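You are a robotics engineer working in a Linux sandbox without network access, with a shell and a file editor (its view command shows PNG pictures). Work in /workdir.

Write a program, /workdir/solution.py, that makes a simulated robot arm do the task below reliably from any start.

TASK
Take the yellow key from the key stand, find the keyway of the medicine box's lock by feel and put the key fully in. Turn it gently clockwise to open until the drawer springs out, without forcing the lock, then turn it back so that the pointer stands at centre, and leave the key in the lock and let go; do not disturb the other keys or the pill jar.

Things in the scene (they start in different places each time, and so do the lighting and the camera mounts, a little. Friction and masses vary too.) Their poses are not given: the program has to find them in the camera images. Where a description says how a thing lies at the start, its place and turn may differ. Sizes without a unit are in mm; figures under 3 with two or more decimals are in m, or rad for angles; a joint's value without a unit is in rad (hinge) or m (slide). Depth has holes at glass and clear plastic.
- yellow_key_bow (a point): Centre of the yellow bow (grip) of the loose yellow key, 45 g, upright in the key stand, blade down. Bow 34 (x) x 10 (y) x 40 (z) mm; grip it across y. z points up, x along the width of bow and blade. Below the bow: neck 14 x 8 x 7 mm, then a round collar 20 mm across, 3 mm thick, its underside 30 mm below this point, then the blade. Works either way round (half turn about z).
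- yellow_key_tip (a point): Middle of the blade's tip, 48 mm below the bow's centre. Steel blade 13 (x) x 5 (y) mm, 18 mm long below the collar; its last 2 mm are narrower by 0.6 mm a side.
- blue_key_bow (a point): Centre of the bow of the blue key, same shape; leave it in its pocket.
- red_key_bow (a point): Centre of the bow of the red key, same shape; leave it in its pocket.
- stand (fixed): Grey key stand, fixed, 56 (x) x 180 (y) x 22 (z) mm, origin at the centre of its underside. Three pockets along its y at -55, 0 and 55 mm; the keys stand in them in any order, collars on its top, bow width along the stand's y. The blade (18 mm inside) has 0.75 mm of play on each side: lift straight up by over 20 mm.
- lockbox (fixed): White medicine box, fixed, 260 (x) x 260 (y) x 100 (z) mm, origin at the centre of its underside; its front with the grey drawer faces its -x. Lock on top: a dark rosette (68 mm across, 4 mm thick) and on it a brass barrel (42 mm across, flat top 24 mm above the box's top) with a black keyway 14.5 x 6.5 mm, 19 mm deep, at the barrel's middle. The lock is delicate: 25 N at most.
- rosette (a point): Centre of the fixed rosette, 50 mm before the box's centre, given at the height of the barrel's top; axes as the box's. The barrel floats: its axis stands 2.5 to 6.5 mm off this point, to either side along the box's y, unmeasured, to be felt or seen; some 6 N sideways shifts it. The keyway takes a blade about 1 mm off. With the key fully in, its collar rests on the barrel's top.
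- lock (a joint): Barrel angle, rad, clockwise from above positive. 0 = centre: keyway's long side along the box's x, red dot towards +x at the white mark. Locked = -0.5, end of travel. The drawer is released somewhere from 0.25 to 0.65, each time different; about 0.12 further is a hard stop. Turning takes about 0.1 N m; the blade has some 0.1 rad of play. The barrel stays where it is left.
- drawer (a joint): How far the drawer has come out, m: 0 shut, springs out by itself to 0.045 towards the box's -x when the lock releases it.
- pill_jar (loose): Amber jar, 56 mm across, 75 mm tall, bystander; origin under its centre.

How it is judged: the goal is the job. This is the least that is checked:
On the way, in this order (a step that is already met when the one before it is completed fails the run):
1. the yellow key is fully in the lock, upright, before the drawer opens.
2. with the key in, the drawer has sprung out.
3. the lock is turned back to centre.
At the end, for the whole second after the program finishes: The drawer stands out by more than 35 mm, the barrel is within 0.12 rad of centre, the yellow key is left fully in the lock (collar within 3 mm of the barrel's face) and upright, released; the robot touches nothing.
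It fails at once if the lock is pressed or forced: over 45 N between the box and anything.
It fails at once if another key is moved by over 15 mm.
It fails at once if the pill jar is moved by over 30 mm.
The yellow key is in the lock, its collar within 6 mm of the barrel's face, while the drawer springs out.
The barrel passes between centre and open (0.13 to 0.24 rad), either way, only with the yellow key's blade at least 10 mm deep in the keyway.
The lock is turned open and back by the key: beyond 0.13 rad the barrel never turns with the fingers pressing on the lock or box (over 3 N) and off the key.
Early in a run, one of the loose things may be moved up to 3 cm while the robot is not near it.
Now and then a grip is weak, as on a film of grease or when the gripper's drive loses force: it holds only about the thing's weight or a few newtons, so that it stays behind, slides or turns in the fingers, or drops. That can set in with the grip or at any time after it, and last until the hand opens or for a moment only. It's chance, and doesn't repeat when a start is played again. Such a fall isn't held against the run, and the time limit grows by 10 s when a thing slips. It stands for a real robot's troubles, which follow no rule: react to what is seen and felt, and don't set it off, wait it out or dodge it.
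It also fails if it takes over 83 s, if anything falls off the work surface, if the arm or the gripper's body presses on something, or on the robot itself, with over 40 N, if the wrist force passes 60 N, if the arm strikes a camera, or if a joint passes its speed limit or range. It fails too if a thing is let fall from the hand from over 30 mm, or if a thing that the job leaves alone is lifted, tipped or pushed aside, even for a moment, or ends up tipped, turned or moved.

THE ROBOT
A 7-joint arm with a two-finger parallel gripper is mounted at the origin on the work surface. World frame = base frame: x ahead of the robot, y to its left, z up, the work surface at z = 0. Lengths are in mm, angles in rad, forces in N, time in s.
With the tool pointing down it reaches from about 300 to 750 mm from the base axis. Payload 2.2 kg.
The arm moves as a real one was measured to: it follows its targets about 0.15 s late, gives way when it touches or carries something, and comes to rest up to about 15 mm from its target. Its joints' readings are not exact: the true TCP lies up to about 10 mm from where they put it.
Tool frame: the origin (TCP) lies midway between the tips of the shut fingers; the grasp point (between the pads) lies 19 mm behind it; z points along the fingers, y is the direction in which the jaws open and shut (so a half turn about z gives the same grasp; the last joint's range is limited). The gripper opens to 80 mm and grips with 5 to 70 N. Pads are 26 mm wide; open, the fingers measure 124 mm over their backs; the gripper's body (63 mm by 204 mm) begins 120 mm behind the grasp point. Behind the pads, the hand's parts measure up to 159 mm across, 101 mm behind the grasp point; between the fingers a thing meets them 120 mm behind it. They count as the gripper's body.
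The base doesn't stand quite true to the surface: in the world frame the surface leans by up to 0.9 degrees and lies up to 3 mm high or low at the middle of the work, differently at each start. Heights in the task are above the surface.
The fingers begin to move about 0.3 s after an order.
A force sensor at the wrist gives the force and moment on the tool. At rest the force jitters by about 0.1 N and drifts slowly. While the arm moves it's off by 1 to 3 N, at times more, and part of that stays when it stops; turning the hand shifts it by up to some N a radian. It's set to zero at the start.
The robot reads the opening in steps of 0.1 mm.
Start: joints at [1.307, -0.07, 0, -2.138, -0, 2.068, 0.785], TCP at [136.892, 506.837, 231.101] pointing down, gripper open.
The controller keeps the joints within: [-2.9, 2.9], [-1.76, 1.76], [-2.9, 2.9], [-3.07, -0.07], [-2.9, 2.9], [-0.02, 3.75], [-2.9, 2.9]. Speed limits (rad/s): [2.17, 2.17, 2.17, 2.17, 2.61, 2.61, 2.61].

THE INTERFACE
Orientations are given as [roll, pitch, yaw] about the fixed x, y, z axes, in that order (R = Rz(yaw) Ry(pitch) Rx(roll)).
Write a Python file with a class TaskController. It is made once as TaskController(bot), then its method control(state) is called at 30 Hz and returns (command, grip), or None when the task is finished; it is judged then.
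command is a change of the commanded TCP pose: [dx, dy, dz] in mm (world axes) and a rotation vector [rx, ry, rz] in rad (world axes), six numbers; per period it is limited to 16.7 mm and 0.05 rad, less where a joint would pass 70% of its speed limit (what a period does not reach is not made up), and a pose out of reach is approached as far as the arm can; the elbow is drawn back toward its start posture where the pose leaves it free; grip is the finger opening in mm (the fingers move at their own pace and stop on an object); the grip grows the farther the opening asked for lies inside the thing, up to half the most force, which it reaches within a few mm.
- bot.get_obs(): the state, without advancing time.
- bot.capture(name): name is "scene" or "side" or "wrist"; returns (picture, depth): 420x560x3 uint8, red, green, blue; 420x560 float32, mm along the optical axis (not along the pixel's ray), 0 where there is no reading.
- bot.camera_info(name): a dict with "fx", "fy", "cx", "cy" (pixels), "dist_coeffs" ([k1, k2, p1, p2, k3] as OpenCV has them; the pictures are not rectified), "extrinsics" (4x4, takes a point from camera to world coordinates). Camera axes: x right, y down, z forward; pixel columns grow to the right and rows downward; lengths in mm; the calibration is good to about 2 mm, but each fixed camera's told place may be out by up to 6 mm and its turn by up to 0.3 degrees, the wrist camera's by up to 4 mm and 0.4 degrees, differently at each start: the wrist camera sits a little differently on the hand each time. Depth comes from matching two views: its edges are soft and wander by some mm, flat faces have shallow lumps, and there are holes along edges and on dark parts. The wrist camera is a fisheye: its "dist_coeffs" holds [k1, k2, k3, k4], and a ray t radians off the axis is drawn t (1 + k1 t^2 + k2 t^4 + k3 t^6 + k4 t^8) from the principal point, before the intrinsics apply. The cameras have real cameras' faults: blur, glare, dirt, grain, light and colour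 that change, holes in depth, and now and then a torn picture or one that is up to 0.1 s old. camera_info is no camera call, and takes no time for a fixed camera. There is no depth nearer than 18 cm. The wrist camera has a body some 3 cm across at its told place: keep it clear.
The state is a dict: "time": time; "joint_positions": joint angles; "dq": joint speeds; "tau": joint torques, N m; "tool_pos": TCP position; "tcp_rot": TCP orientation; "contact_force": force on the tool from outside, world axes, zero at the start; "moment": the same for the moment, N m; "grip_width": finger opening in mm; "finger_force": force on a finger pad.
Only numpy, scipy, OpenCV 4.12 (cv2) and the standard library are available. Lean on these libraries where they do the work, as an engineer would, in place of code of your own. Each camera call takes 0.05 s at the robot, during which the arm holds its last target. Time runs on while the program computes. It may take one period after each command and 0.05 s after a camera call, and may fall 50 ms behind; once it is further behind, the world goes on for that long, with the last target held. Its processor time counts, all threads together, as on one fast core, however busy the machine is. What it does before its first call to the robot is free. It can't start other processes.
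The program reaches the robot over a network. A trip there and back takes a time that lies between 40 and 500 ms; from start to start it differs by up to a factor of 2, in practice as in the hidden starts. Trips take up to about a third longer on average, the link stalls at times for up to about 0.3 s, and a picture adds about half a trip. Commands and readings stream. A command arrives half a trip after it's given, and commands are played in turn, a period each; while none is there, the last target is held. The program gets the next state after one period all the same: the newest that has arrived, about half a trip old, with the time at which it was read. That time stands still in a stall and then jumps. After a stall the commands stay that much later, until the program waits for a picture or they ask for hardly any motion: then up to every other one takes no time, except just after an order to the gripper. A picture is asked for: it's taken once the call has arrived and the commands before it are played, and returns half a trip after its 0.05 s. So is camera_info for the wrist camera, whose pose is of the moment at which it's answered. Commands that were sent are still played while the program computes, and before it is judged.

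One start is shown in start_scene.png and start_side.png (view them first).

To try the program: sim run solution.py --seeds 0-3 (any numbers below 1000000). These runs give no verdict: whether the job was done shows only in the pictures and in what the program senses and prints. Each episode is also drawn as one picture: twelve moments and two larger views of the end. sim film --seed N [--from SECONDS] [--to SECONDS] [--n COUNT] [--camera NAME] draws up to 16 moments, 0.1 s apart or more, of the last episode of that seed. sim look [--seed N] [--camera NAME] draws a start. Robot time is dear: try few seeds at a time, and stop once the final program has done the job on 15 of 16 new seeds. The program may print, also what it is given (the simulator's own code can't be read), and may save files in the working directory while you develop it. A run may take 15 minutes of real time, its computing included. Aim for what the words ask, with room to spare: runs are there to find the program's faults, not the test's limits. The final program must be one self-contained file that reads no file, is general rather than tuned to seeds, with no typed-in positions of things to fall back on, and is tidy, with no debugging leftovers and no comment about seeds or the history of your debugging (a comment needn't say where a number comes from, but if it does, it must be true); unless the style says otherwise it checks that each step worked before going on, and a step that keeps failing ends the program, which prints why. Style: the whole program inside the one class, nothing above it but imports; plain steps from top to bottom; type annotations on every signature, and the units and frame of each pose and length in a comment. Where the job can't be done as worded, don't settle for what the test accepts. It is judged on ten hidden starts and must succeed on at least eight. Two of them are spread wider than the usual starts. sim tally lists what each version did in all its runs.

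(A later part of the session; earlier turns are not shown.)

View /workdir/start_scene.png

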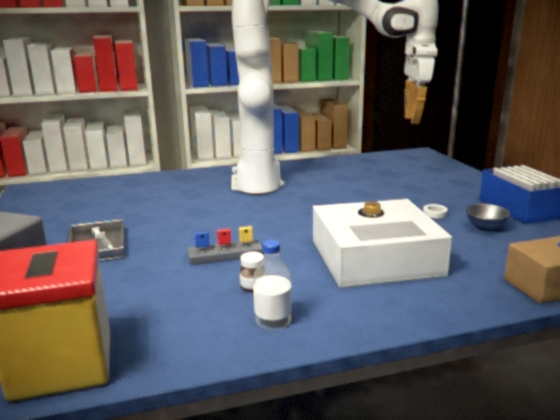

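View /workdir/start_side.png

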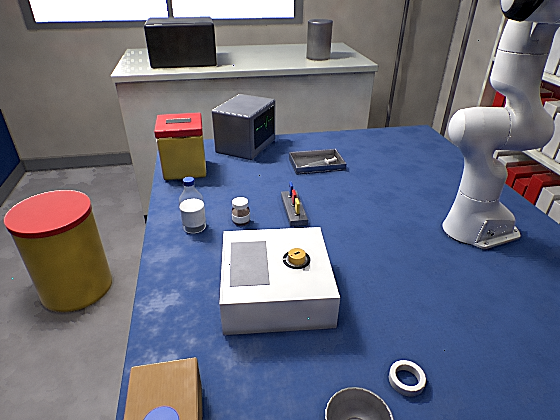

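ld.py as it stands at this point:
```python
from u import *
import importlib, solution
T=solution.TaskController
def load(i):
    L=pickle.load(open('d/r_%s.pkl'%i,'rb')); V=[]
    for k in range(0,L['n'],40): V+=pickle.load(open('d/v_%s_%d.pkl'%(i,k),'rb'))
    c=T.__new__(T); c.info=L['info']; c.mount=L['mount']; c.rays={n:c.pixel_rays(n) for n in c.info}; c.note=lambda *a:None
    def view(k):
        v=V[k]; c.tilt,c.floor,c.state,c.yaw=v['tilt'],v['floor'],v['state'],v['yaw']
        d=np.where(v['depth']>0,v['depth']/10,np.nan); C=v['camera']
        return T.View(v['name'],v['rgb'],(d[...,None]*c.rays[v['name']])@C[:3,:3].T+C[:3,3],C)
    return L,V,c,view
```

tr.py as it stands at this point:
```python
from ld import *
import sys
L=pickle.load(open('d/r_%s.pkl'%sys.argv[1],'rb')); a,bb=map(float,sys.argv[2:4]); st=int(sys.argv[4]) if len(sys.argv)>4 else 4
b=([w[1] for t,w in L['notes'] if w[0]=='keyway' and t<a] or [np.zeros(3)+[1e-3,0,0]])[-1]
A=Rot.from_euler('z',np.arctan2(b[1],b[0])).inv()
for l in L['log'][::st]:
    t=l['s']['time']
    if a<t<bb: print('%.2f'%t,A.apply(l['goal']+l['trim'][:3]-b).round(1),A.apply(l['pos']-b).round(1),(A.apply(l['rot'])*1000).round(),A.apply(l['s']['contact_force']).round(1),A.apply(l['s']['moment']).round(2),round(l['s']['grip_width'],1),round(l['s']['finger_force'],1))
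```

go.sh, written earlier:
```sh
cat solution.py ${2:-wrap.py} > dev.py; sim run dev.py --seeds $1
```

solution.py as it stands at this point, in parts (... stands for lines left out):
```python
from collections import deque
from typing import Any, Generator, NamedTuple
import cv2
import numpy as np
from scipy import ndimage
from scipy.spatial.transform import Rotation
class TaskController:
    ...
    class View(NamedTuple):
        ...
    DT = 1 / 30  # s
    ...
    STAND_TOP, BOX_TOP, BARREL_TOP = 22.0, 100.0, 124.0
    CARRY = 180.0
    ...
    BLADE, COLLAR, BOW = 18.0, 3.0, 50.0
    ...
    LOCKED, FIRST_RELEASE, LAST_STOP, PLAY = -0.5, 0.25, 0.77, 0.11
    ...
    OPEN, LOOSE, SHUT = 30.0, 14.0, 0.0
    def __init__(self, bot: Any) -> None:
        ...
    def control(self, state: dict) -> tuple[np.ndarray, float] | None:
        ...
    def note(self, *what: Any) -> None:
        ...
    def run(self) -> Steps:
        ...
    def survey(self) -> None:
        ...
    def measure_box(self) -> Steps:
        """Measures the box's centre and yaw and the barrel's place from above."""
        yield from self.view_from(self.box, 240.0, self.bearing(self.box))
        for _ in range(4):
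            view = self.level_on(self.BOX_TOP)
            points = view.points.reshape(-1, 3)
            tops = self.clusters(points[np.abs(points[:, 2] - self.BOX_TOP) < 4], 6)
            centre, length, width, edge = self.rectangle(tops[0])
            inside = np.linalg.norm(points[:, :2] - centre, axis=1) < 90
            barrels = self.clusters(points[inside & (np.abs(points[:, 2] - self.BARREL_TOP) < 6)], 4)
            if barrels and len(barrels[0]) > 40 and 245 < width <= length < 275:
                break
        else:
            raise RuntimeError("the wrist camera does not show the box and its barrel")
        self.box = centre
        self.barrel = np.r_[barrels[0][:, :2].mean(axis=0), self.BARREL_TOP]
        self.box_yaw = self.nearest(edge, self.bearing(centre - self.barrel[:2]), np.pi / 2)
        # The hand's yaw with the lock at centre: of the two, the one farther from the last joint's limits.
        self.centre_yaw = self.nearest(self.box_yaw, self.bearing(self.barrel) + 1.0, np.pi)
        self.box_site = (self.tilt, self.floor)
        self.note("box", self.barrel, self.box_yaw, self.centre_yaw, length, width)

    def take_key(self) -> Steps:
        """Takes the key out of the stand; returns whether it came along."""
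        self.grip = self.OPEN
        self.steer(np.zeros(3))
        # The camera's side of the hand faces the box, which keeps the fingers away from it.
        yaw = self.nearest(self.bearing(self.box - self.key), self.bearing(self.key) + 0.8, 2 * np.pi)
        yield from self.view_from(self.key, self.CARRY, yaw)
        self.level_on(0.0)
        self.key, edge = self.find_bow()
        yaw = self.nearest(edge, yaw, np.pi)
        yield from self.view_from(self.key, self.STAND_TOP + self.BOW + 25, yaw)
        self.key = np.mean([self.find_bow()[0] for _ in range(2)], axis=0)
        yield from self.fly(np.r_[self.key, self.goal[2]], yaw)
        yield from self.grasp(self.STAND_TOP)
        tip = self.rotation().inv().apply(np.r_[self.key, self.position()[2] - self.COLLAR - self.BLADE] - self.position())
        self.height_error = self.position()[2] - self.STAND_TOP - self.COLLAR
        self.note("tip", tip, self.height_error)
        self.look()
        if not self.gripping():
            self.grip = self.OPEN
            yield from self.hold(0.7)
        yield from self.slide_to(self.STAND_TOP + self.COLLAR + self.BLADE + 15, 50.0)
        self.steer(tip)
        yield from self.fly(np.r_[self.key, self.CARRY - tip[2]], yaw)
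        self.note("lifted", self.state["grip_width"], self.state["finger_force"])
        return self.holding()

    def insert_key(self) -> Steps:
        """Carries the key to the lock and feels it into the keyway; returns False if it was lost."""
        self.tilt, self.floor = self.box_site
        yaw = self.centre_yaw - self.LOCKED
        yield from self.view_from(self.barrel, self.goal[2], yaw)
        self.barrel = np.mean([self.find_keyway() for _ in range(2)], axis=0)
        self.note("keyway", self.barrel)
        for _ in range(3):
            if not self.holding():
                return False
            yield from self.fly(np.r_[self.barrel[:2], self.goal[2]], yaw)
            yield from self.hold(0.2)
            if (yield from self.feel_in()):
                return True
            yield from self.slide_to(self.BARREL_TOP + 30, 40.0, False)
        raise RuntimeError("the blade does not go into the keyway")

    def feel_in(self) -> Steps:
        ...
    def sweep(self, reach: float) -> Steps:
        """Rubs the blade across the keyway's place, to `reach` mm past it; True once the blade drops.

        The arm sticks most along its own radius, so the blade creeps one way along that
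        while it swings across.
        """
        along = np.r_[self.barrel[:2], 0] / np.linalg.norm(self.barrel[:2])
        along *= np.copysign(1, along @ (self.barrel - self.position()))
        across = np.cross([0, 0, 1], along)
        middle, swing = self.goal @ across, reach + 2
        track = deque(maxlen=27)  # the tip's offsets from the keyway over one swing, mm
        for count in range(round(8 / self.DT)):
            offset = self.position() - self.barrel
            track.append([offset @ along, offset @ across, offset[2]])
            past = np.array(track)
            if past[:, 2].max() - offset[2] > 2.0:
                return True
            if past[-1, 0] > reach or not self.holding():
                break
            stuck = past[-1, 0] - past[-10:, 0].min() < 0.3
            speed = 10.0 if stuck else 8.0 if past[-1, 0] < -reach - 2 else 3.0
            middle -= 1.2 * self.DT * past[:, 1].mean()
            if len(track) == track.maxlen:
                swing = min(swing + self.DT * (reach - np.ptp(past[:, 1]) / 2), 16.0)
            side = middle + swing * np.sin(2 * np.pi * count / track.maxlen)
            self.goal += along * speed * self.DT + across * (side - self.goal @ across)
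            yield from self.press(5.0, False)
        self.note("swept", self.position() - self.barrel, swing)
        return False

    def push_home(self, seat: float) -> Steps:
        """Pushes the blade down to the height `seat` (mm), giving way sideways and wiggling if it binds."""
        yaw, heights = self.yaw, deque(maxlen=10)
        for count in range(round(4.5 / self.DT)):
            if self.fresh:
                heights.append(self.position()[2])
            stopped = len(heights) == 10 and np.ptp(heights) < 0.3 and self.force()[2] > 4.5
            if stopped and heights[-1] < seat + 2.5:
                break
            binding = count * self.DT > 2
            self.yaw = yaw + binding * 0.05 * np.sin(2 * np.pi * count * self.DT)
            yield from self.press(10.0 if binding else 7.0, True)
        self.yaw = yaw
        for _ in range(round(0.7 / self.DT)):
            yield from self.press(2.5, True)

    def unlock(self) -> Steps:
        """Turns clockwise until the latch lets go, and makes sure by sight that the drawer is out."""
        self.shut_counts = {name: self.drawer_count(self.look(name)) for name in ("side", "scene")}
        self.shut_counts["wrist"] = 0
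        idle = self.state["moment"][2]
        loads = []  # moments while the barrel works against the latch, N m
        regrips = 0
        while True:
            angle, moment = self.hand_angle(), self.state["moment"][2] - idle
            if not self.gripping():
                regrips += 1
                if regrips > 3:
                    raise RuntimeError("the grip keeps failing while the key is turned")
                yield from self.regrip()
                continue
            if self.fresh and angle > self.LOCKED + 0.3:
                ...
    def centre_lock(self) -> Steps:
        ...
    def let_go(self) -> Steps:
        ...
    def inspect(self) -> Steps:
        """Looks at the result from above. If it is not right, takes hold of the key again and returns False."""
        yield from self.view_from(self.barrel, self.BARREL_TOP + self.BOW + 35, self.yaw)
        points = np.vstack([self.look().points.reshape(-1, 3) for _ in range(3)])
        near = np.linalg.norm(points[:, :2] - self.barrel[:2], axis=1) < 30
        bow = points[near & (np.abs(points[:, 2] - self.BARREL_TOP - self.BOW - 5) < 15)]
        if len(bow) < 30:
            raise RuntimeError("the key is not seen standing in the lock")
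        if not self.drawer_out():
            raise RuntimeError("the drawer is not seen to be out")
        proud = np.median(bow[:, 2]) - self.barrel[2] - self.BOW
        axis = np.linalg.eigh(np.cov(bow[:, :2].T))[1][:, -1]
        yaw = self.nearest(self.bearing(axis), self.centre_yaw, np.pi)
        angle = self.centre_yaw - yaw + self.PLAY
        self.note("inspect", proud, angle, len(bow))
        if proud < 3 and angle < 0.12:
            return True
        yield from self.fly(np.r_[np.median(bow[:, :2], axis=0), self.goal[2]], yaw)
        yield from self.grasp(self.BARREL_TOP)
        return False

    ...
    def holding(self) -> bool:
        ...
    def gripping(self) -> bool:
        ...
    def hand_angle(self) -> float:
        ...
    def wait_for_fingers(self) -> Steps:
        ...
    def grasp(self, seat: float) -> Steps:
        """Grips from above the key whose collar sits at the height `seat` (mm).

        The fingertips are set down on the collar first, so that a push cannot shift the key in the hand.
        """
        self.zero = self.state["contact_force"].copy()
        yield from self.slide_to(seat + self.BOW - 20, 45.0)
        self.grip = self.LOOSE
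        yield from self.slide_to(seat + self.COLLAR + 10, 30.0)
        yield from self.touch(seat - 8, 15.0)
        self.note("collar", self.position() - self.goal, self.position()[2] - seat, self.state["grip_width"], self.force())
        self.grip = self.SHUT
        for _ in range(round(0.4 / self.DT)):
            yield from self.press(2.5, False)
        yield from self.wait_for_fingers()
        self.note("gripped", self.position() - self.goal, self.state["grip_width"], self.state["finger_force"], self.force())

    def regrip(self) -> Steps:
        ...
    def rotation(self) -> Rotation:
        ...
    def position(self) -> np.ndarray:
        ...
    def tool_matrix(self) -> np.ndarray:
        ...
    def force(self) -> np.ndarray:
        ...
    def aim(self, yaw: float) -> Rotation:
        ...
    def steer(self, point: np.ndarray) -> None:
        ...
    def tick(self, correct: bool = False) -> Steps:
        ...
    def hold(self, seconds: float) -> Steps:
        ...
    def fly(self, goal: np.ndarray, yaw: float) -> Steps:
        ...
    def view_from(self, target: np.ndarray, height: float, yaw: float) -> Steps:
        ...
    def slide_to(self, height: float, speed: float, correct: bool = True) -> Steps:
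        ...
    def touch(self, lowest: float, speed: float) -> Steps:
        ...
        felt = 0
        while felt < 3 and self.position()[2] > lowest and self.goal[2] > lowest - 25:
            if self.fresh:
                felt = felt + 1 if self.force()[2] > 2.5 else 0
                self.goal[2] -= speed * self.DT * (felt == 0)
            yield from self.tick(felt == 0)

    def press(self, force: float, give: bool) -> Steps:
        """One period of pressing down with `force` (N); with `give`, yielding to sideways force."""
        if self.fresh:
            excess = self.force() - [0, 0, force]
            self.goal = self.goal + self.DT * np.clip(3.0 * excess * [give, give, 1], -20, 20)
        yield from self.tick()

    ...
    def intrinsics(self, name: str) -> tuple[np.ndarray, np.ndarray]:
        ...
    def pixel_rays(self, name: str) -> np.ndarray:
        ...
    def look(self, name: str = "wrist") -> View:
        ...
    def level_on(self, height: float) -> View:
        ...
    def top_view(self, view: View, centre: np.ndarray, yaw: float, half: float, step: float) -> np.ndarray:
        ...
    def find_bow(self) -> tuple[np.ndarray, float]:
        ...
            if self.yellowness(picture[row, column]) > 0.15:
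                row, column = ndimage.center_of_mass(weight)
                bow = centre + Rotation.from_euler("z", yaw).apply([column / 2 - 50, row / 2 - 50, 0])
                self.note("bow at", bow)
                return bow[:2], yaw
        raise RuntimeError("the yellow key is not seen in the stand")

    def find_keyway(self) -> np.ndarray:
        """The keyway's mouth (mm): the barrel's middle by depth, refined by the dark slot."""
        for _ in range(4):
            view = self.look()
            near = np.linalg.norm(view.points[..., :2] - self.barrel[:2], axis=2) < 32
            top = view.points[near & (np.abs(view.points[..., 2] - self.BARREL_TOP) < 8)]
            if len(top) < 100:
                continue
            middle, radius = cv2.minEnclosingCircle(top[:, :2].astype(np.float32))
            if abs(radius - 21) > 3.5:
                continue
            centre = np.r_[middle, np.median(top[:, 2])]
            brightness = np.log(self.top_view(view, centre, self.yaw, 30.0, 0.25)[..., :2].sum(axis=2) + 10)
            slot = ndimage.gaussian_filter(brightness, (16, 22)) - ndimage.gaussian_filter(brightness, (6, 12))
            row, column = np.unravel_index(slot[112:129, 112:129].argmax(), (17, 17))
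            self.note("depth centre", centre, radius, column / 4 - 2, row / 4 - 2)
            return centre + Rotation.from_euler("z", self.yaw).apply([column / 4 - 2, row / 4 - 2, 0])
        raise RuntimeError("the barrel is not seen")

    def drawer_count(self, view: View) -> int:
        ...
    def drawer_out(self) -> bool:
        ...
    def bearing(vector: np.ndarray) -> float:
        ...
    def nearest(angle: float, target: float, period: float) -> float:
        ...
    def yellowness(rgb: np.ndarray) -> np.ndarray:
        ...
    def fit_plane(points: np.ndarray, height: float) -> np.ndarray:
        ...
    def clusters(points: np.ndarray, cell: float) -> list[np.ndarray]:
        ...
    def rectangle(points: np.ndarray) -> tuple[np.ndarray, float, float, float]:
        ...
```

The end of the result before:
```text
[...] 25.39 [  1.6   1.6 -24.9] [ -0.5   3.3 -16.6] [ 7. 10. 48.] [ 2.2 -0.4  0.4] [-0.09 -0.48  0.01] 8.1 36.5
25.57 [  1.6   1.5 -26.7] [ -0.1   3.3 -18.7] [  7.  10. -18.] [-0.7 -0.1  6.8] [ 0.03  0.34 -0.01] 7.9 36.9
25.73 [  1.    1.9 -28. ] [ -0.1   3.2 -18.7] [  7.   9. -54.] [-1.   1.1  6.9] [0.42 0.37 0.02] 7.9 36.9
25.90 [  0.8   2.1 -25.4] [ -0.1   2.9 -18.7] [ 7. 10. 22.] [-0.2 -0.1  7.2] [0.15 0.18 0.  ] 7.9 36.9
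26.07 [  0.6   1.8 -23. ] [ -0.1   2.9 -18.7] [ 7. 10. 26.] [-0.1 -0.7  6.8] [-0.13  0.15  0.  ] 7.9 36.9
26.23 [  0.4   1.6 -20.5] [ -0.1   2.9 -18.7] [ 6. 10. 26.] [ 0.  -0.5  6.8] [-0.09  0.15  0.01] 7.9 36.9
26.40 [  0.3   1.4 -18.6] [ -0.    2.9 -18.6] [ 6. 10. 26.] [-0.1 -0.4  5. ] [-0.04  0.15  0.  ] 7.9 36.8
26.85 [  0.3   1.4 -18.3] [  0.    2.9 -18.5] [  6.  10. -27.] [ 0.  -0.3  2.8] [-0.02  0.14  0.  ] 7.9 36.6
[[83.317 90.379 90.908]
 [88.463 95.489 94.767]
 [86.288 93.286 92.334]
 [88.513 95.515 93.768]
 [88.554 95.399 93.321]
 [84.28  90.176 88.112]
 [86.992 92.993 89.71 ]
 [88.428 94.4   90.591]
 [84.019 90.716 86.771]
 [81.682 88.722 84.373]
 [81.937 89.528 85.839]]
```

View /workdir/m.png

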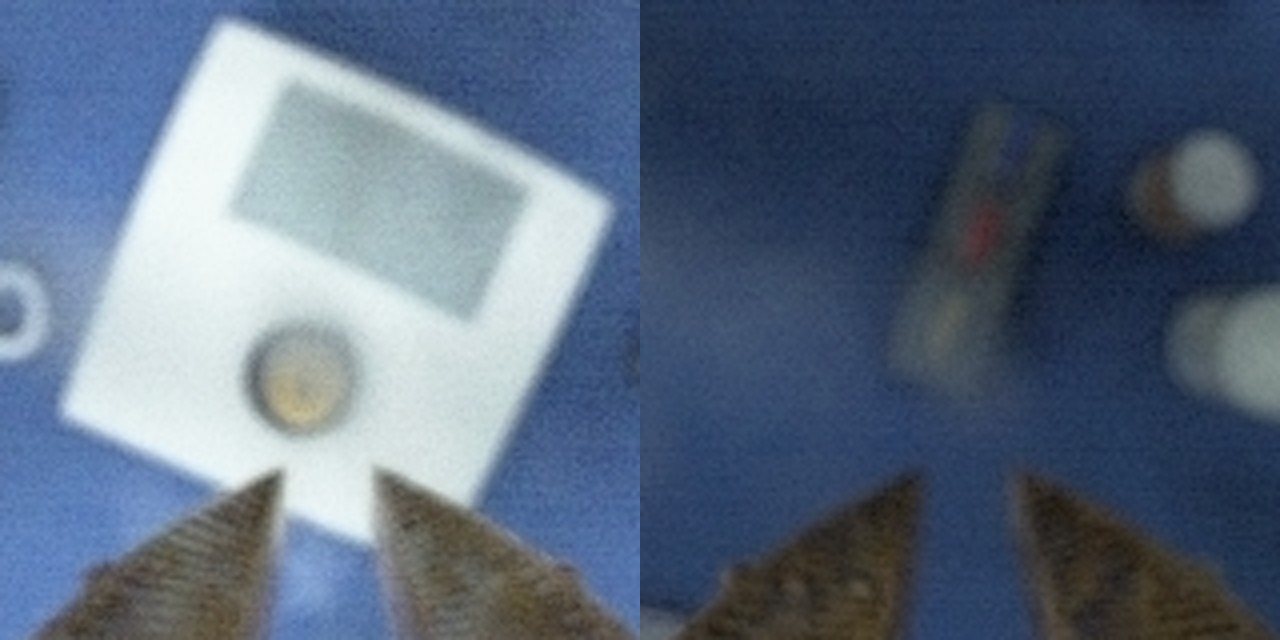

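```bash
cd /workdir; cat > t4.py <<'E'
from ld import *
from scipy import ndimage
L,V,c,view=load('760935')
def sym(rgb,mode):
    half=32;step=.5
    x,y=np.meshgrid(np.arange(-12,14,1.),np.arange(-half-7,half+7+.1,step),indexing='ij')
    g=np.c_[x.ravel(),y.ravel(),np.full(x.size,-8.)]
    l=(g-c.mount[:3,3])@c.mount[:3,:3]
    px=cv2.fisheye.distortPoints((l[:,:2]/l[:,2:])[:,None],*c.intrinsics('wrist')).reshape(*x.shape,2).astype(np.float32)
    p=cv2.remap(rgb.astype(np.float32),px,None,cv2.INTER_CUBIC)
    a=(p[...,0]-p[...,2])/(p.sum(2)+20) if mode==0 else np.log(p[...,2]+10)
    e=ndimage.gaussian_filter(a,(1,2),order=(0,1))
    n=int(half/step)*2+1
    sc=[-np.sum(e[:,k:k+n]*e[:,k:k+n][:,::-1])/np.sum(e[:,k:k+n]**2) for k in range(29)]
    k=int(np.argmax(sc)); d=0
    if 0<k<28: d=.5*(sc[k-1]-sc[k+1])/(sc[k-1]-2*sc[k]+sc[k+1])
    return '%.1f(%.2f)'%((k+d)*step-7,sc[k])
for mode in (0,1):
  for f,need in zip(['761187','747303','721983','774023','734756'],[-3.2,1.4,1.0,-.5,.9]):
    D=pickle.load(open('d/e1_%s.pkl'%f,'rb')); print(f,need,[sym(D[k][0][0],mode) for k in ['box_hi','box_lo','key_hi','key_lo']])
  for f in ['721983','760935','730142']:
    _,V,_,_=load(f); print(f,[sym(v['rgb'],mode) for v in V if v['name']=='wrist'][:11])
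E
python3 t4.py
```

```text
761187 -3.2 ['-3.2(0.95)', '-3.7(0.93)', '-4.6(0.78)', '-2.8(0.69)']
747303 1.4 ['-1.5(0.41)', '-6.3(0.31)', '-0.1(0.90)', '-0.1(0.82)']
721983 1.0 ['-0.3(0.88)', '0.6(0.62)', '-1.4(0.95)', '-1.9(0.85)']
774023 -0.5 ['0.4(0.73)', '0.3(0.47)', '0.2(0.92)', '-0.4(0.89)']
734756 0.9 ['-0.1(0.81)', '-0.1(0.74)', '-0.1(0.91)', '-0.5(0.90)']
721983 ['-0.2(0.79)', '-0.3(0.80)', '0.8(0.94)', '0.8(0.94)', '0.8(0.94)', '2.7(0.75)', '2.6(0.79)', '0.6(0.86)', '-6.5(0.51)', '-6.3(0.50)', '0.5(0.52)']
760935 ['1.7(0.47)', '1.5(0.47)', '0.1(0.89)', '0.2(0.87)', '0.1(0.89)', '-0.0(0.87)', '0.3(0.87)', '0.1(0.91)']
730142 ['-0.8(0.80)', '-0.8(0.80)', '-0.6(0.96)', '-0.7(0.96)', '-0.6(0.96)', '0.3(0.85)', '0.4(0.87)', '-1.1(0.82)', '-6.0(0.69)', '-5.9(0.70)', '-0.1(0.58)']
761187 -3.2 ['-2.9(0.93)', '-2.1(0.83)', '-1.6(0.79)', '-1.6(0.85)']
747303 1.4 ['0.5(0.96)', '3.4(0.68)', '0.5(0.55)', '2.0(0.70)']
721983 1.0 ['-0.3(0.82)', '0.9(0.70)', '3.6(0.55)', '0.0(0.42)']
774023 -0.5 ['-0.0(0.79)', '-0.2(0.72)', '-0.4(0.93)', '-0.4(0.91)']
734756 0.9 ['0.9(0.97)', '1.5(0.75)', '1.2(0.92)', '0.7(0.94)']
721983 ['-0.2(0.65)', '-0.2(0.64)', '-4.1(0.46)', '-4.1(0.45)', '-4.1(0.46)', '-2.9(0.35)', '-2.9(0.34)', '1.1(0.64)', '0.2(0.52)', '0.1(0.55)', '-0.2(0.61)']
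760935 ['1.2(0.81)', '1.2(0.79)', '1.7(0.85)', '1.5(0.84)', '1.9(0.84)', '1.9(0.82)', '2.1(0.85)', '1.9(0.85)']
730142 ['-1.4(0.66)', '-1.4(0.66)', '-4.9(0.46)', '-4.9(0.46)', '-4.9(0.46)', '-3.8(0.53)', '-4.0(0.53)', '-0.4(0.71)', '-1.0(0.58)', '-1.0(0.58)', '-1.9(0.70)']
```

```bash
cd /workdir; python3 - <<'E'
import re
s=open('solution.py').read()
def fn(name,new):
    global s
    m=re.search(r'    def %s\(.*?(?=\n    (def |@static|# -----))'%name,s,re.S); assert m,name
    s=s[:m.start()]+new.strip('\n')+('\n' if new else '')+s[m.end()+(0 if new else 1):]
def rep(a,b):
    global s
    assert s.count(a)==1,a
    s=s.replace(a,b)
rep('''        yield from self.view_from(self.box, 240.0, self.bearing(self.box))
''','''        self.grip = 44.0
        yield from self.view_from(self.box, 240.0, self.bearing(self.box))
        self.centre_camera(self.look())
''')
rep('''        self.level_on(0.0)
        self.key, edge = self.find_bow()
        yaw = self.nearest(edge, yaw, np.pi)
        yield from self.view_from(self.key, self.STAND_TOP + self.BOW + 25, yaw)
        self.key = np.mean([self.find_bow()[0] for _ in range(2)], axis=0)
''','''        pockets, yaw = self.find_pockets(self.level_on(0.0))
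        self.key = min(pockets, key=lambda pocket: np.linalg.norm(pocket - self.key))
        yield from self.view_from(self.key, self.STAND_TOP + self.BOW + 25, yaw)
        self.key = np.median([self.find_bow() for _ in range(3)], axis=0)
''')
rep("tip = self.rotation().inv().apply(np.r_[self.key, self.position()[2] - self.COLLAR - self.BLADE] - self.position())",
"tip = self.rotation().inv().apply(np.r_[self.key - self.position()[:2], -self.COLLAR - self.BLADE])")
rep('''        self.look()
        if not self.gripping():''','''        tip[1] = 0.0  # the fingers centre the bow
        if not self.gripping():''')
rep("np.mean([self.find_keyway() for _ in range(2)], axis=0)","np.median([self.find_keyway() for _ in range(3)], axis=0)")
fn('top_view','''
    def colours_at(self, view: View, points: np.ndarray) -> np.ndarray:
        """The wrist picture's colours at a grid of `points` (mm)."""
        local = (points.reshape(-1, 1, 3) - view.camera[:3, 3]) @ view.camera[:3, :3]
        pixels = cv2.fisheye.distortPoints(local[..., :2] / local[..., 2:], *self.intrinsics("wrist"))
        pixels = pixels.reshape(*points.shape[:2], 2).astype(np.float32)
        return cv2.remap(view.rgb.astype(np.float32), pixels, None, cv2.INTER_CUBIC).clip(0, 255)

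    def centre_camera(self, view: View) -> None:
        """Corrects the wrist camera's sideways place by the fingertips, which mirror each other."""
        x, y = np.meshgrid(np.arange(-6.0, 14.0), np.arange(-41, 41.1, 0.5), indexing="ij")  # tool frame, mm
        pose = self.tool_matrix()
        picture = self.colours_at(view, np.dstack([x, y, np.full_like(x, -8)]) @ pose[:3, :3].T + pose[:3, 3])
        edges = ndimage.gaussian_filter(np.log(picture[..., 2] + 10), (1, 2), order=(0, 1))
        shifts = np.arange(-6, 6.1, 0.5)  # mm
        windows = [edges[:, k:k + edges.shape[1] - len(shifts) + 1] for k in range(len(shifts))]
        symmetry = [-np.sum(w * w[:, ::-1]) / np.sum(w * w) for w in windows]
        self.note("centre camera", shifts[np.argmax(symmetry)], max(symmetry))
        if max(symmetry) > 0.6:
            self.mount[1, 3] -= shifts[np.argmax(symmetry)]
''')
fn('find_bow','''
    def find_pockets(self, view: View) -> tuple[np.ndarray, float]:
        """The stand's three pockets (xy, mm) and the yaw of their row.

        They are counted from the stand's end on the camera's side, which the fingers do not hide.
        """
        for _ in range(4):
            near = np.linalg.norm(view.points[..., :2] - self.key, axis=2) < 190
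            for face in self.clusters(view.points[near & (np.abs(view.points[..., 2] - self.STAND_TOP) < 4)], 5)[:4]:
                centre, length, width, edge = self.rectangle(face)
                if 70 < length < 186 and 52 < width < 61 and np.linalg.norm(centre - self.key) < 100:
                    yaw = self.nearest(edge, self.yaw, np.pi)
                    self.note("stand", centre, length, width, yaw)
                    return centre + np.outer(length / 2 - np.array([35, 90, 145]), [np.cos(yaw), np.sin(yaw)]), yaw
            view = self.look()
        raise RuntimeError("the wrist camera does not show the key stand")

    def find_bow(self) -> np.ndarray:
        """The pocket (xy, mm) whose key is neither the bluest nor, of the other two, the redder."""
        view = self.look()
        pockets, yaw = self.find_pockets(view)
        strip = np.outer(np.arange(-10, 11, 2), [np.cos(yaw), np.sin(yaw), 0]) + [0, 0, self.STAND_TOP + self.BOW]
        red, green, blue = np.log(self.colours_at(view, np.c_[pockets, np.zeros(3)][:, None] + strip).mean(axis=1) + 10).T
        others = np.argsort(red - blue)[1:]
        self.note("colours", red - blue, red - green, pockets[others[np.argmin((red - green)[others])]])
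        return pockets[others[np.argmin((red - green)[others])]]
''')
fn('find_keyway','''
    def find_keyway(self) -> np.ndarray:
        """The keyway's mouth (mm), which lies at the middle of the barrel's top."""
        for _ in range(4):
            points = self.look().points
            near = np.linalg.norm(points[..., :2] - self.barrel[:2], axis=2) < 32
            top = points[near & (np.abs(points[..., 2] - self.BARREL_TOP) < 8)]
            if len(top) > 100:
                middle, radius = cv2.minEnclosingCircle(top[:, :2].astype(np.float32))
                self.note("depth centre", middle, radius)
                if abs(radius - 21) < 2.5:
                    return np.r_[middle, np.median(top[:, 2])]
        raise RuntimeError("the wrist camera does not show the barrel")
''')
fn('push_home','''
    def push_home(self, seat: float) -> Steps:
        """Pushes the blade down to the height `seat` (mm), giving way sideways.

        Whenever it stops short, as on the shoulder behind its narrow tip, it is wiggled until it moves on.
        """
        along = np.r_[self.barrel[:2], 0] / np.linalg.norm(self.barrel[:2])
        across = np.cross([0, 0, 1], along)
        heights, wiggle, time = deque(maxlen=8), np.zeros(3), 0.0
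        for _ in range(round(7 / self.DT)):
            if self.fresh:
                heights.append(self.position()[2])
            stopped = len(heights) == 8 and np.ptp(heights) < 0.8 and self.force()[2] > 2.5
            if stopped and heights[-1] < seat + 2.5 and self.force()[2] > 4.5 or not self.holding():
                break
            if stopped and heights[-1] >= seat + 2.5:
                time += self.DT
                size = min(6 + 1.5 * time, 10.0)  # mm
                change = size * (along * np.sin(4.4 * time) + 0.6 * across * np.sin(10.0 * time)) - wiggle
                self.goal, wiggle = self.goal + change, wiggle + change
                yield from self.press(5.0, 0.3)
            else:
                yield from self.press(7.0, 1.0)
        self.note("wiggled", time)
        for _ in range(round(0.7 / self.DT)):
            yield from self.press(2.5, 1.0)
''')
s=s.replace("self.press(5.0, False)","self.press(5.0, 0.0)").replace("self.press(2.5, False)","self.press(2.5, 0.0)")
rep('''give: bool) -> Steps:
        """One period of pressing down with `force` (N); with `give`, yielding to sideways force."""''','''give: float) -> Steps:
        """One period of pressing down with `force` (N); `give` (0 to 1) is how readily it yields sideways."""''')
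rep("past[:, 2].max() - offset[2] > 2.0","past[:, 2].max() - offset[2] > 1.5")
open('solution.py','w').write(s)
E
sh go.sh 6-9 | grep -v -e depth -e level
```

```text
seed 6: ran (36.23 s, 0.17 s of it while the program computed)
  peaks (forces smoothed over 0.04 s; joint_speed as a share of its limit): {'wrist_N': 9.81, 'joint_speed': 0.59}
  printed:
    id 760935
    0.4 survey [(array([563.797, 179.899]), 273.443603515625, 270.7413330078125, 1.5069664807362044)] [(178, array([ 599.079, -223.121,   52.83 ]))]
    3.6 centre camera 1.0 0.92415977
    3.9 box [520.599 173.938 124.   ] -0.081 -0.081 262.412 258.531
    7.4 stand [ 613.759 -177.426] 180.151 56.198 1.28
    8.8 stand [ 613.36  -175.568] 181.228 56.605 1.284
    8.8 colours [-0.688  0.375  0.096] [-0.272  0.419 -0.055] [ 597.956 -227.727]
    9.0 stand [ 613.229 -176.267] 179.86 56.391 1.284
    9.0 colours [-0.663  0.351  0.089] [-0.238  0.404 -0.052] [ 597.647 -229.087]
    9.1 stand [ 613.15  -176.674] 180.619 56.422 1.283
    9.1 colours [-0.67   0.359  0.09 ] [-0.242  0.432 -0.039] [ 597.626 -229.116]
    12.7 collar [ 0.306 -0.192  4.343] -0.657 13.986 [-0.724 -0.24   2.935]
    13.7 gripped [ 0.737 -0.341  2.93 ] 8.064 35.947 [-1.083 -0.081  5.764]
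    13.7 tip [ 0.135 -0.841 20.998] -3.827
    15.3 lifted 8.064 35.88
    18.4 keyway [519.683 173.773 123.459]
    21.7 touch [ 1.927  0.682 -3.955] -3.827
    22.9 caught [-2.111  1.344 -5.561]
    24.4 wiggled 0.0
    25.1 pushed [ -1.687   0.466 -21.552] 17.597 [-0.437 -0.017  6.707]
    29.1 check 0.525 0.084 0.169 0.201 True False [ 1.62   1.148 -0.477]
    29.6 drawer wrist 339 0
    31.5 centred -0.102 -0.051 [-1.406 -1.457  1.965]
    34.9 drawer wrist 95 0
    34.9 inspect 0.048 0.048 262
    Done: drawer out, lock at centre, key left in.
seed 7: ran (37.04 s, 0.38 s of it while the program computed)
  peaks (forces smoothed over 0.04 s; joint_speed as a share of its limit): {'wrist_N': 7.65, 'joint_speed': 0.53}
  printed:
    id 730142
    0.5 survey [(array([593.944,  89.951]), 276.1623229980469, 271.2845764160156, 2.9650430496548976)] [(223, array([ 438.392, -284.192,   51.093]))]
    4.0 centre camera -1.5 0.46347028
    4.4 box [556.325  94.02  124.   ] -0.169 -0.169 262.116 260.419
    7.3 stand [ 444.676 -299.161] 180.196 56.279 1.507
    9.3 stand [ 445.416 -297.928] 181.213 55.708 1.505
    9.3 colours [ 0.253  0.284 -0.969] [ 0.356 -0.09  -0.423] [ 445.456 -297.323]
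    9.5 stand [ 445.458 -298.295] 179.684 55.778 1.503
    9.5 colours [ 0.222  0.292 -0.956] [ 0.32  -0.092 -0.413] [ 445.447 -298.453]
    9.6 stand [ 445.359 -298.751] 179.722 56.11 1.507
    9.6 colours [ 0.276  0.289 -0.963] [ 0.382 -0.093 -0.418] [ 445.35  -298.889]
    13.3 collar [ 0.355 -0.247  9.138] 2.638 13.986 [-0.447 -0.568  4.087]
    14.3 gripped [ 2.338 -0.553  4.617] 8.064 37.128 [-0.323  0.186  6.177]
    14.3 tip [ 0.472 -2.497 20.984] -0.54
    15.9 lifted 8.064 36.936
    19.5 keyway [555.899  94.497 122.941]
    22.6 touch [ 0.391 -0.01  -6.853] -0.54
    22.6 caught [ 0.391 -0.01  -6.853]
    23.3 wiggled 0.0
    24.0 pushed [  0.604   0.2   -17.883] 17.343 [-0.776  0.114  2.817]
    29.2 check 0.693 0.086 0.168 0.203 True False [ 0.899  2.323 -0.253]
    29.7 drawer wrist 580 0
    31.9 centred -0.1 -0.07 [-0.808 -0.047  2.218]
    35.6 drawer wrist 45 0
    35.6 inspect 0.144 0.071 259
    Done: drawer out, lock at centre, key left in.
seed 8: ran (37.73 s, 0.17 s of it while the program computed)
  peaks (forces smoothed over 0.04 s; joint_speed as a share of its limit): {'wrist_N': 11.21, 'joint_speed': 0.53}
  printed:
    id 770412
    0.5 survey [(array([629.376, 241.923]), 279.03448486328125, 277.62933349609375, 1.6710266581069553)] [(118, array([ 561.821, -189.585,   56.235]))]
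    3.8 centre camera -2.0 0.8052457
    4.2 box [588.044 237.139 124.   ] 0.084 0.084 260.866 259.971
    7.1 stand [ 571.928 -244.83 ] 153.771 56.234 1.718
    8.7 stand [ 570.539 -232.711] 130.893 56.52 1.719
    8.7 colours [ 0.312 -0.466  0.362] [ 0.004 -0.138  0.431] [ 566.03 -202.6 ]
    8.8 stand [ 570.653 -233.788] 132.624 56.116 1.718
    8.8 colours [ 0.328 -0.435  0.387] [ 0.004 -0.125  0.455] [ 566.048 -202.816]
    9.0 stand [ 570.734 -233.483] 132.351 56.176 1.722
    9.0 colours [ 0.328 -0.443  0.389] [ 0.006 -0.13   0.458] [ 566.046 -202.661]
    12.6 collar [ 0.107 -0.031  7.323] 2.323 13.986 [-1.09   0.682  3.034]
    13.6 gripped [ 0.808 -0.151  4.53 ] 8.064 36.298 [-0.809  0.868  4.742]
    13.6 tip [ 0.302 -0.823 20.998] -0.881
    15.2 lifted 8.064 36.125
    18.6 keyway [587.834 237.19  123.582]
    21.7 touch [-2.525 -1.633 -0.889] -0.881
    21.9 caught [-0.879 -0.537 -3.248]
    23.4 wiggled 0.1
    24.1 pushed [ -1.      2.006 -18.631] 17.742 [-1.759 -0.343  6.247]
    29.9 check 0.743 0.086 0.165 0.202 True False [ 0.912  3.649 -1.238]
    30.5 drawer wrist 625 0
    32.8 centred -0.101 -0.072 [-0.087 -0.913  0.658]
    36.4 drawer wrist 115 0
    36.4 inspect -0.04 0.097 271
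    Done: drawer out, lock at centre, key left in.
seed 9: ran (37.06 s, 0.37 s of it while the program computed)
  peaks (forces smoothed over 0.04 s; joint_speed as a share of its limit): {'wrist_N': 8.89, 'joint_speed': 0.56}
  printed:
    id 773452
    0.6 survey [(array([569.258, 129.766]), 284.6576232910156, 281.6937561035156, 0.1487422240575899)] [(101, array([ 594.78 , -117.818,   56.983]))]
    3.6 centre camera 1.5 0.8681564
    3.9 box [534.906 121.651 124.   ] 0.154 0.154 261.156 260.269
    6.9 stand [ 611.066 -160.663] 137.933 56.252 1.867
    8.3 stand [ 608.693 -156.911] 128.929 55.986 1.868
    8.3 colours [ 0.299  0.312 -0.437] [ 0.056  0.349 -0.122] [ 600.064 -128.738]
    8.5 stand [ 608.429 -156.812] 128.303 55.949 1.867
    8.5 colours [ 0.29   0.305 -0.442] [ 0.05   0.341 -0.126] [ 599.922 -128.93 ]
    8.7 stand [ 608.705 -157.175] 128.967 55.655 1.867
    8.7 colours [ 0.291  0.303 -0.439] [ 0.049  0.342 -0.128] [ 600.099 -128.975]
    12.0 collar [ 0.072 -0.078  4.191] 1.691 13.986 [-0.198 -0.408  3.858]
    13.1 gripped [ 0.858 -0.024  2.736] 7.938 35.534 [-0.406 -0.19   4.154]
    13.1 tip [ 0.318 -0.868 20.997] -1.218
    14.6 lifted 8.064 35.577
    17.5 keyway [534.325 121.209 123.647]
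    20.3 touch [ 2.158  0.537 -1.378] -1.218
    21.6 caught [-1.327 -2.239 -3.207]
    23.4 wiggled 0.4
    24.1 pushed [ -0.666  -0.527 -19.018] 17.64 [-0.941 -0.298  4.034]
    29.4 check 0.692 0.072 0.169 0.211 True False [0.289 1.33  0.881]
    29.9 drawer wrist 537 0
    32.0 centred -0.102 -0.048 [-0.442 -0.159  1.284]
    35.6 drawer wrist 37 0
    35.7 drawer side 658 3
    35.7 inspect -0.205 0.031 269
    Done: drawer out, lock at centre, key left in.
seed 6 drawn, picture: /workdir/pics/film_18_6.png
seed 7 drawn, picture: /workdir/pics/film_18_7.png
seed 8 drawn, picture: /workdir/pics/film_18_8.png
seed 9 drawn, picture: /workdir/pics/film_18_9.png
4 run
```

```bash
cd /workdir; cp wrap.py wrap2.py; cat >> wrap2.py <<'E'
    def centre_lock(s):
        yield from super().centre_lock()
        tr=[]
        while s.state['moment'][2]>-0.17 and s.hand_angle()>-0.85:
            s.yaw+=(0.4 if s.hand_angle()>-0.35 else 0.1)*s.DT
            tr.append((s.hand_angle(),s.state['moment'][2]))
            yield from s.tick()
        tr=np.array(tr); print('STOP',' '.join('%.3f:%.3f'%tuple(x) for x in tr[tr[:,0]<-0.5][::4]))
        raise RuntimeError('calibration')
E
sh go.sh 10-12 wrap2.py | grep -v -e depth -e level -e stand -e colours
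```

```text
seed 10: ran (34.61 s, 0.15 s of it while the program computed)
  peaks (forces smoothed over 0.04 s; joint_speed as a share of its limit): {'wrist_N': 6.69, 'joint_speed': 0.56}
  printed:
    id 775513
    0.4 survey [(array([626.494, 126.865]), 285.4338684082031, 271.2392578125, 2.93316354666805)] [(249, array([ 485.46 , -313.698,   50.409]))]
    3.8 centre camera -2.5 0.91890585
    4.1 box [585.023 125.122 124.   ] -0.223 -0.223 260.999 260.049
    12.6 collar [ 0.083 -0.192  4.244] 4.244 13.986 [0.308 1.093 3.042]
    13.7 gripped [ 1.169 -0.292  2.912] 8.064 35.523 [0.331 1.563 3.64 ]
    13.7 tip [ 0.632 -1.1   20.996] 1.4
    15.2 lifted 7.938 35.656
    18.8 keyway [583.866 125.934 123.392]
    21.5 touch [-2.49  -0.799  1.174] 1.4
    21.6 caught [-1.324 -0.561 -1.121]
    22.6 wiggled 0.0
    23.3 pushed [ -0.157   0.988 -16.347] 17.521 [-1.288 -0.059  3.424]
    27.2 check 0.493 0.065 0.143 0.186 True False [ 1.404  2.643 -0.101]
    27.7 drawer wrist 352 0
    29.8 centred -0.1 -0.057 [-1.87  -0.821  3.441]
    STOP -0.502:-0.049 -0.520:-0.051 -0.534:-0.056 -0.547:-0.059 -0.560:-0.054 -0.573:-0.049 -0.587:-0.051 -0.601:-0.050 -0.615:-0.049 -0.628:-0.054 -0.642:-0.053 -0.652:-0.063 -0.667:-0.097 -0.680:-0.128 -0.692:-0.165
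    Stopped: calibration
seed 11: ran (36.82 s, 0.18 s of it while the program computed)
  peaks (forces smoothed over 0.04 s; joint_speed as a share of its limit): {'wrist_N': 10.61, 'joint_speed': 0.58}
  printed:
    id 755413
    0.4 survey [(array([576.876, 105.519]), 274.2934875488281, 271.48028564453125, 1.3431631652525917)] [(192, array([ 527.506, -286.624,   53.059]))]
    3.5 centre camera 0.5 0.79309237
    4.0 box [532.628 110.389 124.   ] -0.231 -0.231 260.37 258.299
    12.2 collar [ 0.262 -0.372  4.122] 3.122 13.986 [-0.639  0.955  3.633]
    13.3 gripped [ 1.521 -0.202  2.432] 8.064 35.719 [-0.528  1.318  3.524]
    13.3 tip [ 0.779 -1.383 20.996] 0.327
    14.8 lifted 7.938 35.805
    18.5 keyway [532.583 110.314 123.129]
    21.5 touch [ 2.898  0.737 -0.544] 0.327
    22.5 caught [-0.218  2.607 -2.306]
    23.9 wiggled 0.0
    24.6 pushed [  0.495   1.547 -16.311] 15.767 [-0.837 -0.299  5.943]
    29.1 check 0.588 0.101 0.191 0.219 True False [ 3.173  3.187 -2.402]
    29.6 drawer wrist 416 0
    31.7 centred -0.101 -0.09 [-3.207 -1.26   4.298]
    STOP -0.500:-0.085 -0.515:-0.088 -0.528:-0.084 -0.541:-0.079 -0.554:-0.087 -0.567:-0.083 -0.580:-0.089 -0.595:-0.078 -0.607:-0.085 -0.621:-0.079 -0.634:-0.092 -0.646:-0.080 -0.651:-0.084 -0.671:-0.128 -0.674:-0.147 -0.682:-0.163
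    Stopped: calibration
seed 12: ran (35.98 s, 0.09 s of it while the program computed)
  peaks (forces smoothed over 0.04 s; joint_speed as a share of its limit): {'wrist_N': 7.56, 'joint_speed': 0.55}
  printed:
    id 728827
    0.5 survey [(array([651.106, 210.99 ]), 276.2186584472656, 266.20257568359375, 1.3794640482811893)] [(208, array([ 577.706, -243.636,   52.163]))]
    3.6 centre camera -0.5 0.93303275
    3.9 box [610.386 223.496 124.   ] -0.206 -0.206 261.063 258.79
    12.6 collar [ 0.348 -0.282  4.663] -0.837 13.986 [-1.457  0.792  3.785]
    13.6 gripped [ 1.518 -0.438  3.053] 8.064 35.745 [-1.26   0.789  4.504]
    13.6 tip [ 0.41  -1.61  20.994] -3.721
    15.2 lifted 7.938 35.754
    18.5 keyway [610.311 224.343 122.866]
    21.4 touch [-1.016 -1.004 -2.533] -3.721
    21.5 caught [-0.168 -0.716 -4.044]
    22.5 wiggled 0.0
    23.2 pushed [  1.255   0.799 -19.991] 17.458 [-1.101 -0.024  3.021]
    28.1 check 0.677 0.07 0.16 0.211 True False [-1.312 -0.957  3.588]
    28.6 drawer wrist 297 0
    31.2 centred -0.102 -0.05 [ 0.135 -0.656  1.822]
    STOP -0.500:-0.055 -0.525:-0.048 -0.539:-0.049 -0.552:-0.057 -0.566:-0.054 -0.579:-0.053 -0.592:-0.052 -0.606:-0.055 -0.620:-0.058 -0.632:-0.057 -0.647:-0.056 -0.660:-0.078 -0.673:-0.103 -0.685:-0.141
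    Stopped: calibration
seed 10 drawn, picture: /workdir/pics/film_21_10.png
seed 11 drawn, picture: /workdir/pics/film_21_11.png
seed 12 drawn, picture: /workdir/pics/film_21_12.png
3 run
```

```bash
cd /workdir; python3 tr.py 755413 21 27 4; python3 tr.py 755413 11 15 5
```

```text
21.02 [ 8.1 -2.4 -0.1] [ 0.3 -0.2  8.3] [ -2. -14.  -2.] [-0.5  0.1 -0.1] [0.07 0.04 0.  ] 7.9 35.8
21.14 [ 7.8 -2.4 -3. ] [ 1.4 -0.   5.6] [ -2. -13.  -1.] [-0.2  0.3  0. ] [0.07 0.04 0.  ] 7.9 35.8
21.28 [ 7.3 -2.4 -5.9] [2.5 0.1 2.7] [ -1. -12.  -1.] [ 0.   0.2 -0.2] [0.08 0.04 0.  ] 7.9 35.8
21.41 [ 6.5 -2.4 -8.9] [2.8 0.1 0.1] [ -1. -12.  -0.] [-0.1  0.1 -0.1] [0.07 0.08 0.  ] 7.9 35.8
21.54 [ 6.2 -2.4 -8.8] [ 3.   0.1 -0.5] [ -1. -11.  -0.] [-1.9  0.3  5.1] [ 0.07  0.61 -0.01] 7.9 36.2
21.68 [ 4.9 -7.3 -7.5] [ 3.   0.1 -0.9] [  0. -11.   0.] [-3.1  0.5  9.4] [ 0.08  0.93 -0.01] 7.9 36.5
21.82 [ 3.5 -8.2 -5.2] [ 3.1  0.1 -1. ] [  0. -10.   1.] [-3.4  0.6 10.4] [ 0.11  1.01 -0.  ] 7.9 36.6
21.95 [ 2.2 -4.5 -3. ] [ 3.  -0.3 -0.9] [ 1. -9.  1.] [-2.8  3.1  9.7] [0.91 0.83 0.  ] 8.1 36.6
22.08 [ 0.9  0.8 -1.5] [ 3.  -0.7 -0.7] [ 1. -8.  2.] [-1.8  4.7  7.6] [1.46 0.54 0.01] 8.1 36.6
22.21 [-0.5  3.5 -0.8] [ 2.9 -0.5 -0.6] [ 1. -6.  1.] [-0.8  3.   5.4] [0.99 0.23 0.01] 8.1 36.5
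22.29 [-1.3  1.4 -0.9] [ 2.7 -0.1 -0.5] [ 2. -5.  0.] [-0.2  0.8  3.7] [ 0.19  0.05 -0.  ] 7.9 36.2
22.48 [-1.7 -3.9 -2.5] [ 0.7  2.6 -1.7] [ 2. -7. -1.] [ 0.2 -2.6 -0.2] [-1.08 -0.12  0.  ] 8.1 35.9
22.61 [-1.2 -4.6 -5.1] [ 0.4  2.4 -2.9] [ 6. -6. -1.] [ 0.8 -1.   0.2] [-0.32 -0.32  0.  ] 8.1 35.9
22.75 [-0.7 -4.4 -7.8] [ 0.3  1.4 -3.4] [ 6. -5.  1.] [ 0.9  0.9 -0.5] [ 0.28 -0.4   0.02] 8.1 35.8
22.88 [ -0.2  -3.2 -10.1] [ 0.3  0.2 -4.3] [ 6. -3.  3.] [1.2 2.4 0.5] [ 0.74 -0.38  0.03] 8.1 35.9
23.00 [  0.4  -2.  -12.4] [ 0.3  0.2 -5.4] [ 6. -0.  3.] [1.1 2.9 0.9] [ 0.87 -0.45  0.03] 8.1 35.9
23.14 [  1.1  -0.9 -14.8] [ 0.3  0.3 -6.9] [6. 2. 3.] [1.7 2.3 0.5] [ 0.78 -0.53  0.03] 8.1 35.9
23.27 [  1.8  -0.2 -17.2] [ 0.4  0.4 -8.1] [6. 5. 3.] [1.7 1.2 0.5] [ 0.49 -0.57  0.03] 8.1 35.9
23.42 [  2.6   0.2 -19.7] [  0.4   0.6 -10. ] [6. 6. 2.] [1.6 0.9 0.2] [ 0.19 -0.54  0.02] 8.1 35.8
23.53 [  3.4   0.4 -22.3] [  0.5   0.8 -12.5] [6. 5. 2.] [ 1.6  0.7 -0.2] [ 0.11 -0.46  0.01] 7.9 35.8
23.68 [  4.    0.6 -25. ] [  0.6   1.3 -15.9] [5. 3. 1.] [0.7 0.4 0.1] [ 0.11 -0.36  0.01] 7.9 35.8
23.82 [  3.6   0.7 -24.9] [  0.8   1.4 -16.4] [5. 3. 1.] [-1.1  0.1  6. ] [-0.02  0.31 -0.  ] 7.9 36.2
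23.94 [  3.3   0.8 -24.2] [  0.8   1.4 -16.4] [6. 3. 1.] [-1.2  0.1  6.2] [0.01 0.33 0.  ] 7.9 36.2
24.08 [  2.9   0.8 -22.2] [  0.8   1.4 -16.4] [6. 3. 0.] [-1.3  0.   7. ] [-0.01  0.35 -0.  ] 7.9 36.3
24.22 [  2.5   0.7 -20.2] [  0.8   1.4 -16.4] [6. 3. 0.] [-1.2 -0.   7.1] [-0.01  0.35  0.01] 7.9 36.3
24.35 [  2.2   0.7 -18.2] [  0.8   1.4 -16.4] [6. 3. 0.] [-1.2 -0.2  7.1] [-0.    0.35  0.  ] 7.9 36.3
24.48 [  1.8   0.7 -16.2] [  0.7   1.4 -16.4] [6. 3. 0.] [-1.3 -0.   7.2] [0.   0.36 0.  ] 7.9 36.3
24.62 [  1.5   0.7 -14.9] [  0.9   1.4 -16.1] [  7.   3. -13.] [-1.2 -0.1  5.5] [0.  0.3 0. ] 7.9 36.2
25.18 [  1.5   0.7 -14.9] [  0.9   1.4 -16.1] [  7.   3. -67.] [-0.8 -0.1  2.2] [0.02 0.22 0.01] 7.9 36.0
25.30 [  1.5   0.7 -14.9] [  0.9   1.4 -16.1] [   7.    3. -104.] [-1.1 -0.1  2.2] [0.06 0.18 0.02] 7.9 36.0
25.43 [  1.5   0.7 -14.9] [  0.9   1.5 -16.1] [   7.    3. -115.] [-0.6 -0.   2. ] [0.03 0.09 0.  ] 7.9 36.0
25.56 [  1.5   0.7 -14.9] [  0.9   1.5 -16.1] [   8.    3. -125.] [-0.4  0.2  2.4] [ 0.08 -0.03  0.02] 7.9 35.9
25.71 [  1.5   0.7 -14.9] [  0.9   1.7 -16.1] [   8.    3. -122.] [0.6 0.9 1.9] [ 0.17 -0.15  0.1 ] 8.1 36.1
25.83 [  1.5   0.7 -14.9] [  0.9   1.8 -16.1] [   8.    3. -129.] [0.4 0.6 1.4] [ 0.17 -0.19  0.18] 8.2 36.2
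25.98 [  1.5   0.7 -14.9] [  0.9   1.9 -16.1] [   8.    3. -128.] [0.5 0.4 1.5] [ 0.22 -0.37  0.17] 8.2 36.3
26.11 [  1.5   0.7 -14.9] [  0.9   2.  -16.1] [   9.    3. -128.] [1.2 0.9 1.1] [ 0.26 -0.39  0.2 ] 8.2 36.3
26.24 [  1.5   0.7 -14.9] [  0.9   2.2 -16.1] [   9.    3. -129.] [1.3 0.4 1. ] [ 0.33 -0.44  0.17] 8.2 36.3
26.37 [  1.5   0.7 -14.9] [  0.9   2.3 -16.1] [   9.    3. -132.] [1.2 0.6 0.4] [ 0.34 -0.48  0.2 ] 8.2 36.3
26.50 [  1.5   0.7 -14.9] [  1.    2.4 -16.1] [   9.    3. -133.] [2.2 1.  0.5] [ 0.4  -0.55  0.17] 8.2 36.2
26.64 [  1.5   0.7 -14.9] [  1.    2.5 -16.1] [   9.    3. -129.] [1.7 0.9 0.5] [ 0.43 -0.6   0.22] 8.2 36.2
26.77 [  1.5   0.7 -14.9] [  1.1   2.7 -16. ] [  10.    4. -133.] [ 2.5  1.6 -0.8] [ 0.49 -0.67  0.17] 8.2 36.2
26.90 [  1.5   0.7 -14.9] [  1.1   2.8 -16. ] [  10.    4. -133.] [ 2.   1.6 -1. ] [ 0.54 -0.73  0.22] 8.2 36.2
11.06 [ 533.3 -298.8   36. ] [ 525.  -292.5   44. ] [ 0. -0. -3.] [ 0.1 -0.3  0.3] [-0.04  0.   -0.  ] 21.5 0.0
11.22 [ 533.7 -298.9   33. ] [ 525.6 -292.5   39.4] [ 1.  1. -2.] [ 0.1 -0.2  0.5] [-0.03 -0.02  0.  ] 14.2 0.0
11.38 [ 534.  -299.    30.5] [ 526.  -292.8   34.9] [ 1.  0. -2.] [-0.   0.1  0.2] [-0.03  0.01 -0.  ] 14.0 0.0
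11.57 [ 534.1 -299.    28. ] [ 526.6 -293.3   32. ] [ 1. -0. -1.] [0.1 0.  0.1] [-0.04  0.    0.  ] 14.0 0.0
11.72 [ 534.  -298.9   25.5] [ 526.8 -293.3   30.1] [ 1. -0. -1.] [0.5 0.  0.2] [-0.03 -0.   -0.  ] 14.0 0.0
11.89 [ 534.  -298.8   23. ] [ 526.8 -293.2   27.7] [ 1. -0. -1.] [ 0.1 -0.2  0.2] [-0.04  0.   -0.  ] 14.0 0.0
12.07 [ 533.9 -298.8   21. ] [ 526.8 -293.2   25.2] [ 1. -0. -0.] [-0.6  0.3  2.6] [ 0.01  0.23 -0.  ] 14.0 1.6
12.23 [ 533.9 -298.8   21.4] [ 526.9 -293.3   25.1] [ 1. -0. -0.] [-0.5  0.3  3.5] [0.07 0.2  0.  ] 14.0 1.8
12.39 [ 533.9 -298.8   22.2] [ 526.9 -293.3   25. ] [ 1. -0. -0.] [-0.5  0.3  3.6] [ 0.08  0.22 -0.  ] 14.0 1.9
12.57 [ 533.9 -298.8   22.9] [ 526.9 -293.4   25.1] [ 1. -0. -0.] [-0.4  0.7  3.6] [0.23 0.07 0.01] 13.2 2.0
12.72 [ 533.9 -298.8   22.9] [ 528.1 -293.2   25.3] [ 2.  2. -0.] [-0.1  0.5  2.6] [ 0.12  0.07 -0.01] 8.1 35.7
12.89 [ 533.9 -298.8   22.9] [ 528.1 -293.1   25.3] [ 1.  2. -0.] [-0.1  0.6  2.8] [ 0.16  0.11 -0.01] 8.1 35.7
13.07 [ 533.9 -298.8   22.9] [ 528.1 -293.2   25.3] [ 1.  2. -0.] [-0.3  0.7  2.9] [ 0.17  0.15 -0.  ] 8.1 35.7
13.22 [ 533.9 -298.8   22.9] [ 528.1 -293.2   25.3] [ 1.  2. -0.] [-0.3  0.8  3. ] [ 0.18  0.16 -0.01] 8.1 35.7
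13.40 [ 533.4 -298.7   31.2] [ 528.1 -293.2   25.3] [ 1.  2. -0.] [-0.3  0.8  2.9] [ 0.19  0.19 -0.01] 8.1 35.7
13.57 [ 532.9 -298.6   39.6] [ 528.4 -293.7   25.7] [ 2.  3. -0.] [-0.7  1.  -0.6] [0.37 0.24 0.  ] 8.1 35.6
13.73 [ 532.  -298.3   47.9] [ 530.1 -293.5   27.1] [ 3.  6. -1.] [-3.5  2.3 -2.1] [0.62 1.21 0.02] 8.1 35.8
13.89 [ 530.8 -298.1   56.2] [ 530.1 -293.6   31.5] [ 3.  6. -1.] [-2.8  2.8 -2.4] [0.85 1.11 0.02] 8.1 35.8
14.07 [ 530.  -297.1   42.2] [ 529.9 -293.2   20.6] [3. 8. 0.] [-3.   2.4 -1.1] [0.67 0.86 0.01] 8.1 35.9
14.22 [ 529.2 -296.2   68.6] [ 534.5 -296.9   32.3] [12. 24.  1.] [ 0.4  0.1 -0.4] [-0.04  0.   -0.  ] 7.9 35.8
14.39 [ 528.1 -294.9  105.6] [ 535.4 -297.7   43. ] [13. 27.  1.] [-0.2 -0.  -2.1] [-0.01  0.1  -0.  ] 7.9 35.8
14.56 [ 527.2 -293.7  139.9] [ 537.5 -297.5   73. ] [10. 27.  1.] [ 0.5 -1.5 -1.5] [-0.03  0.02 -0.  ] 7.9 35.8
14.73 [ 526.6 -293.   158.4] [ 536.4 -296.1  118.4] [ 6. 26.  2.] [-0.6  1.3 -0.5] [-0.04  0.02 -0.  ] 7.9 35.8
14.90 [ 526.1 -289.8  159. ] [ 532.4 -293.8  153.7] [ 11.  10. -12.] [-0.1  1.3  1.2] [-0.02  0.06  0.  ] 7.9 35.8
```

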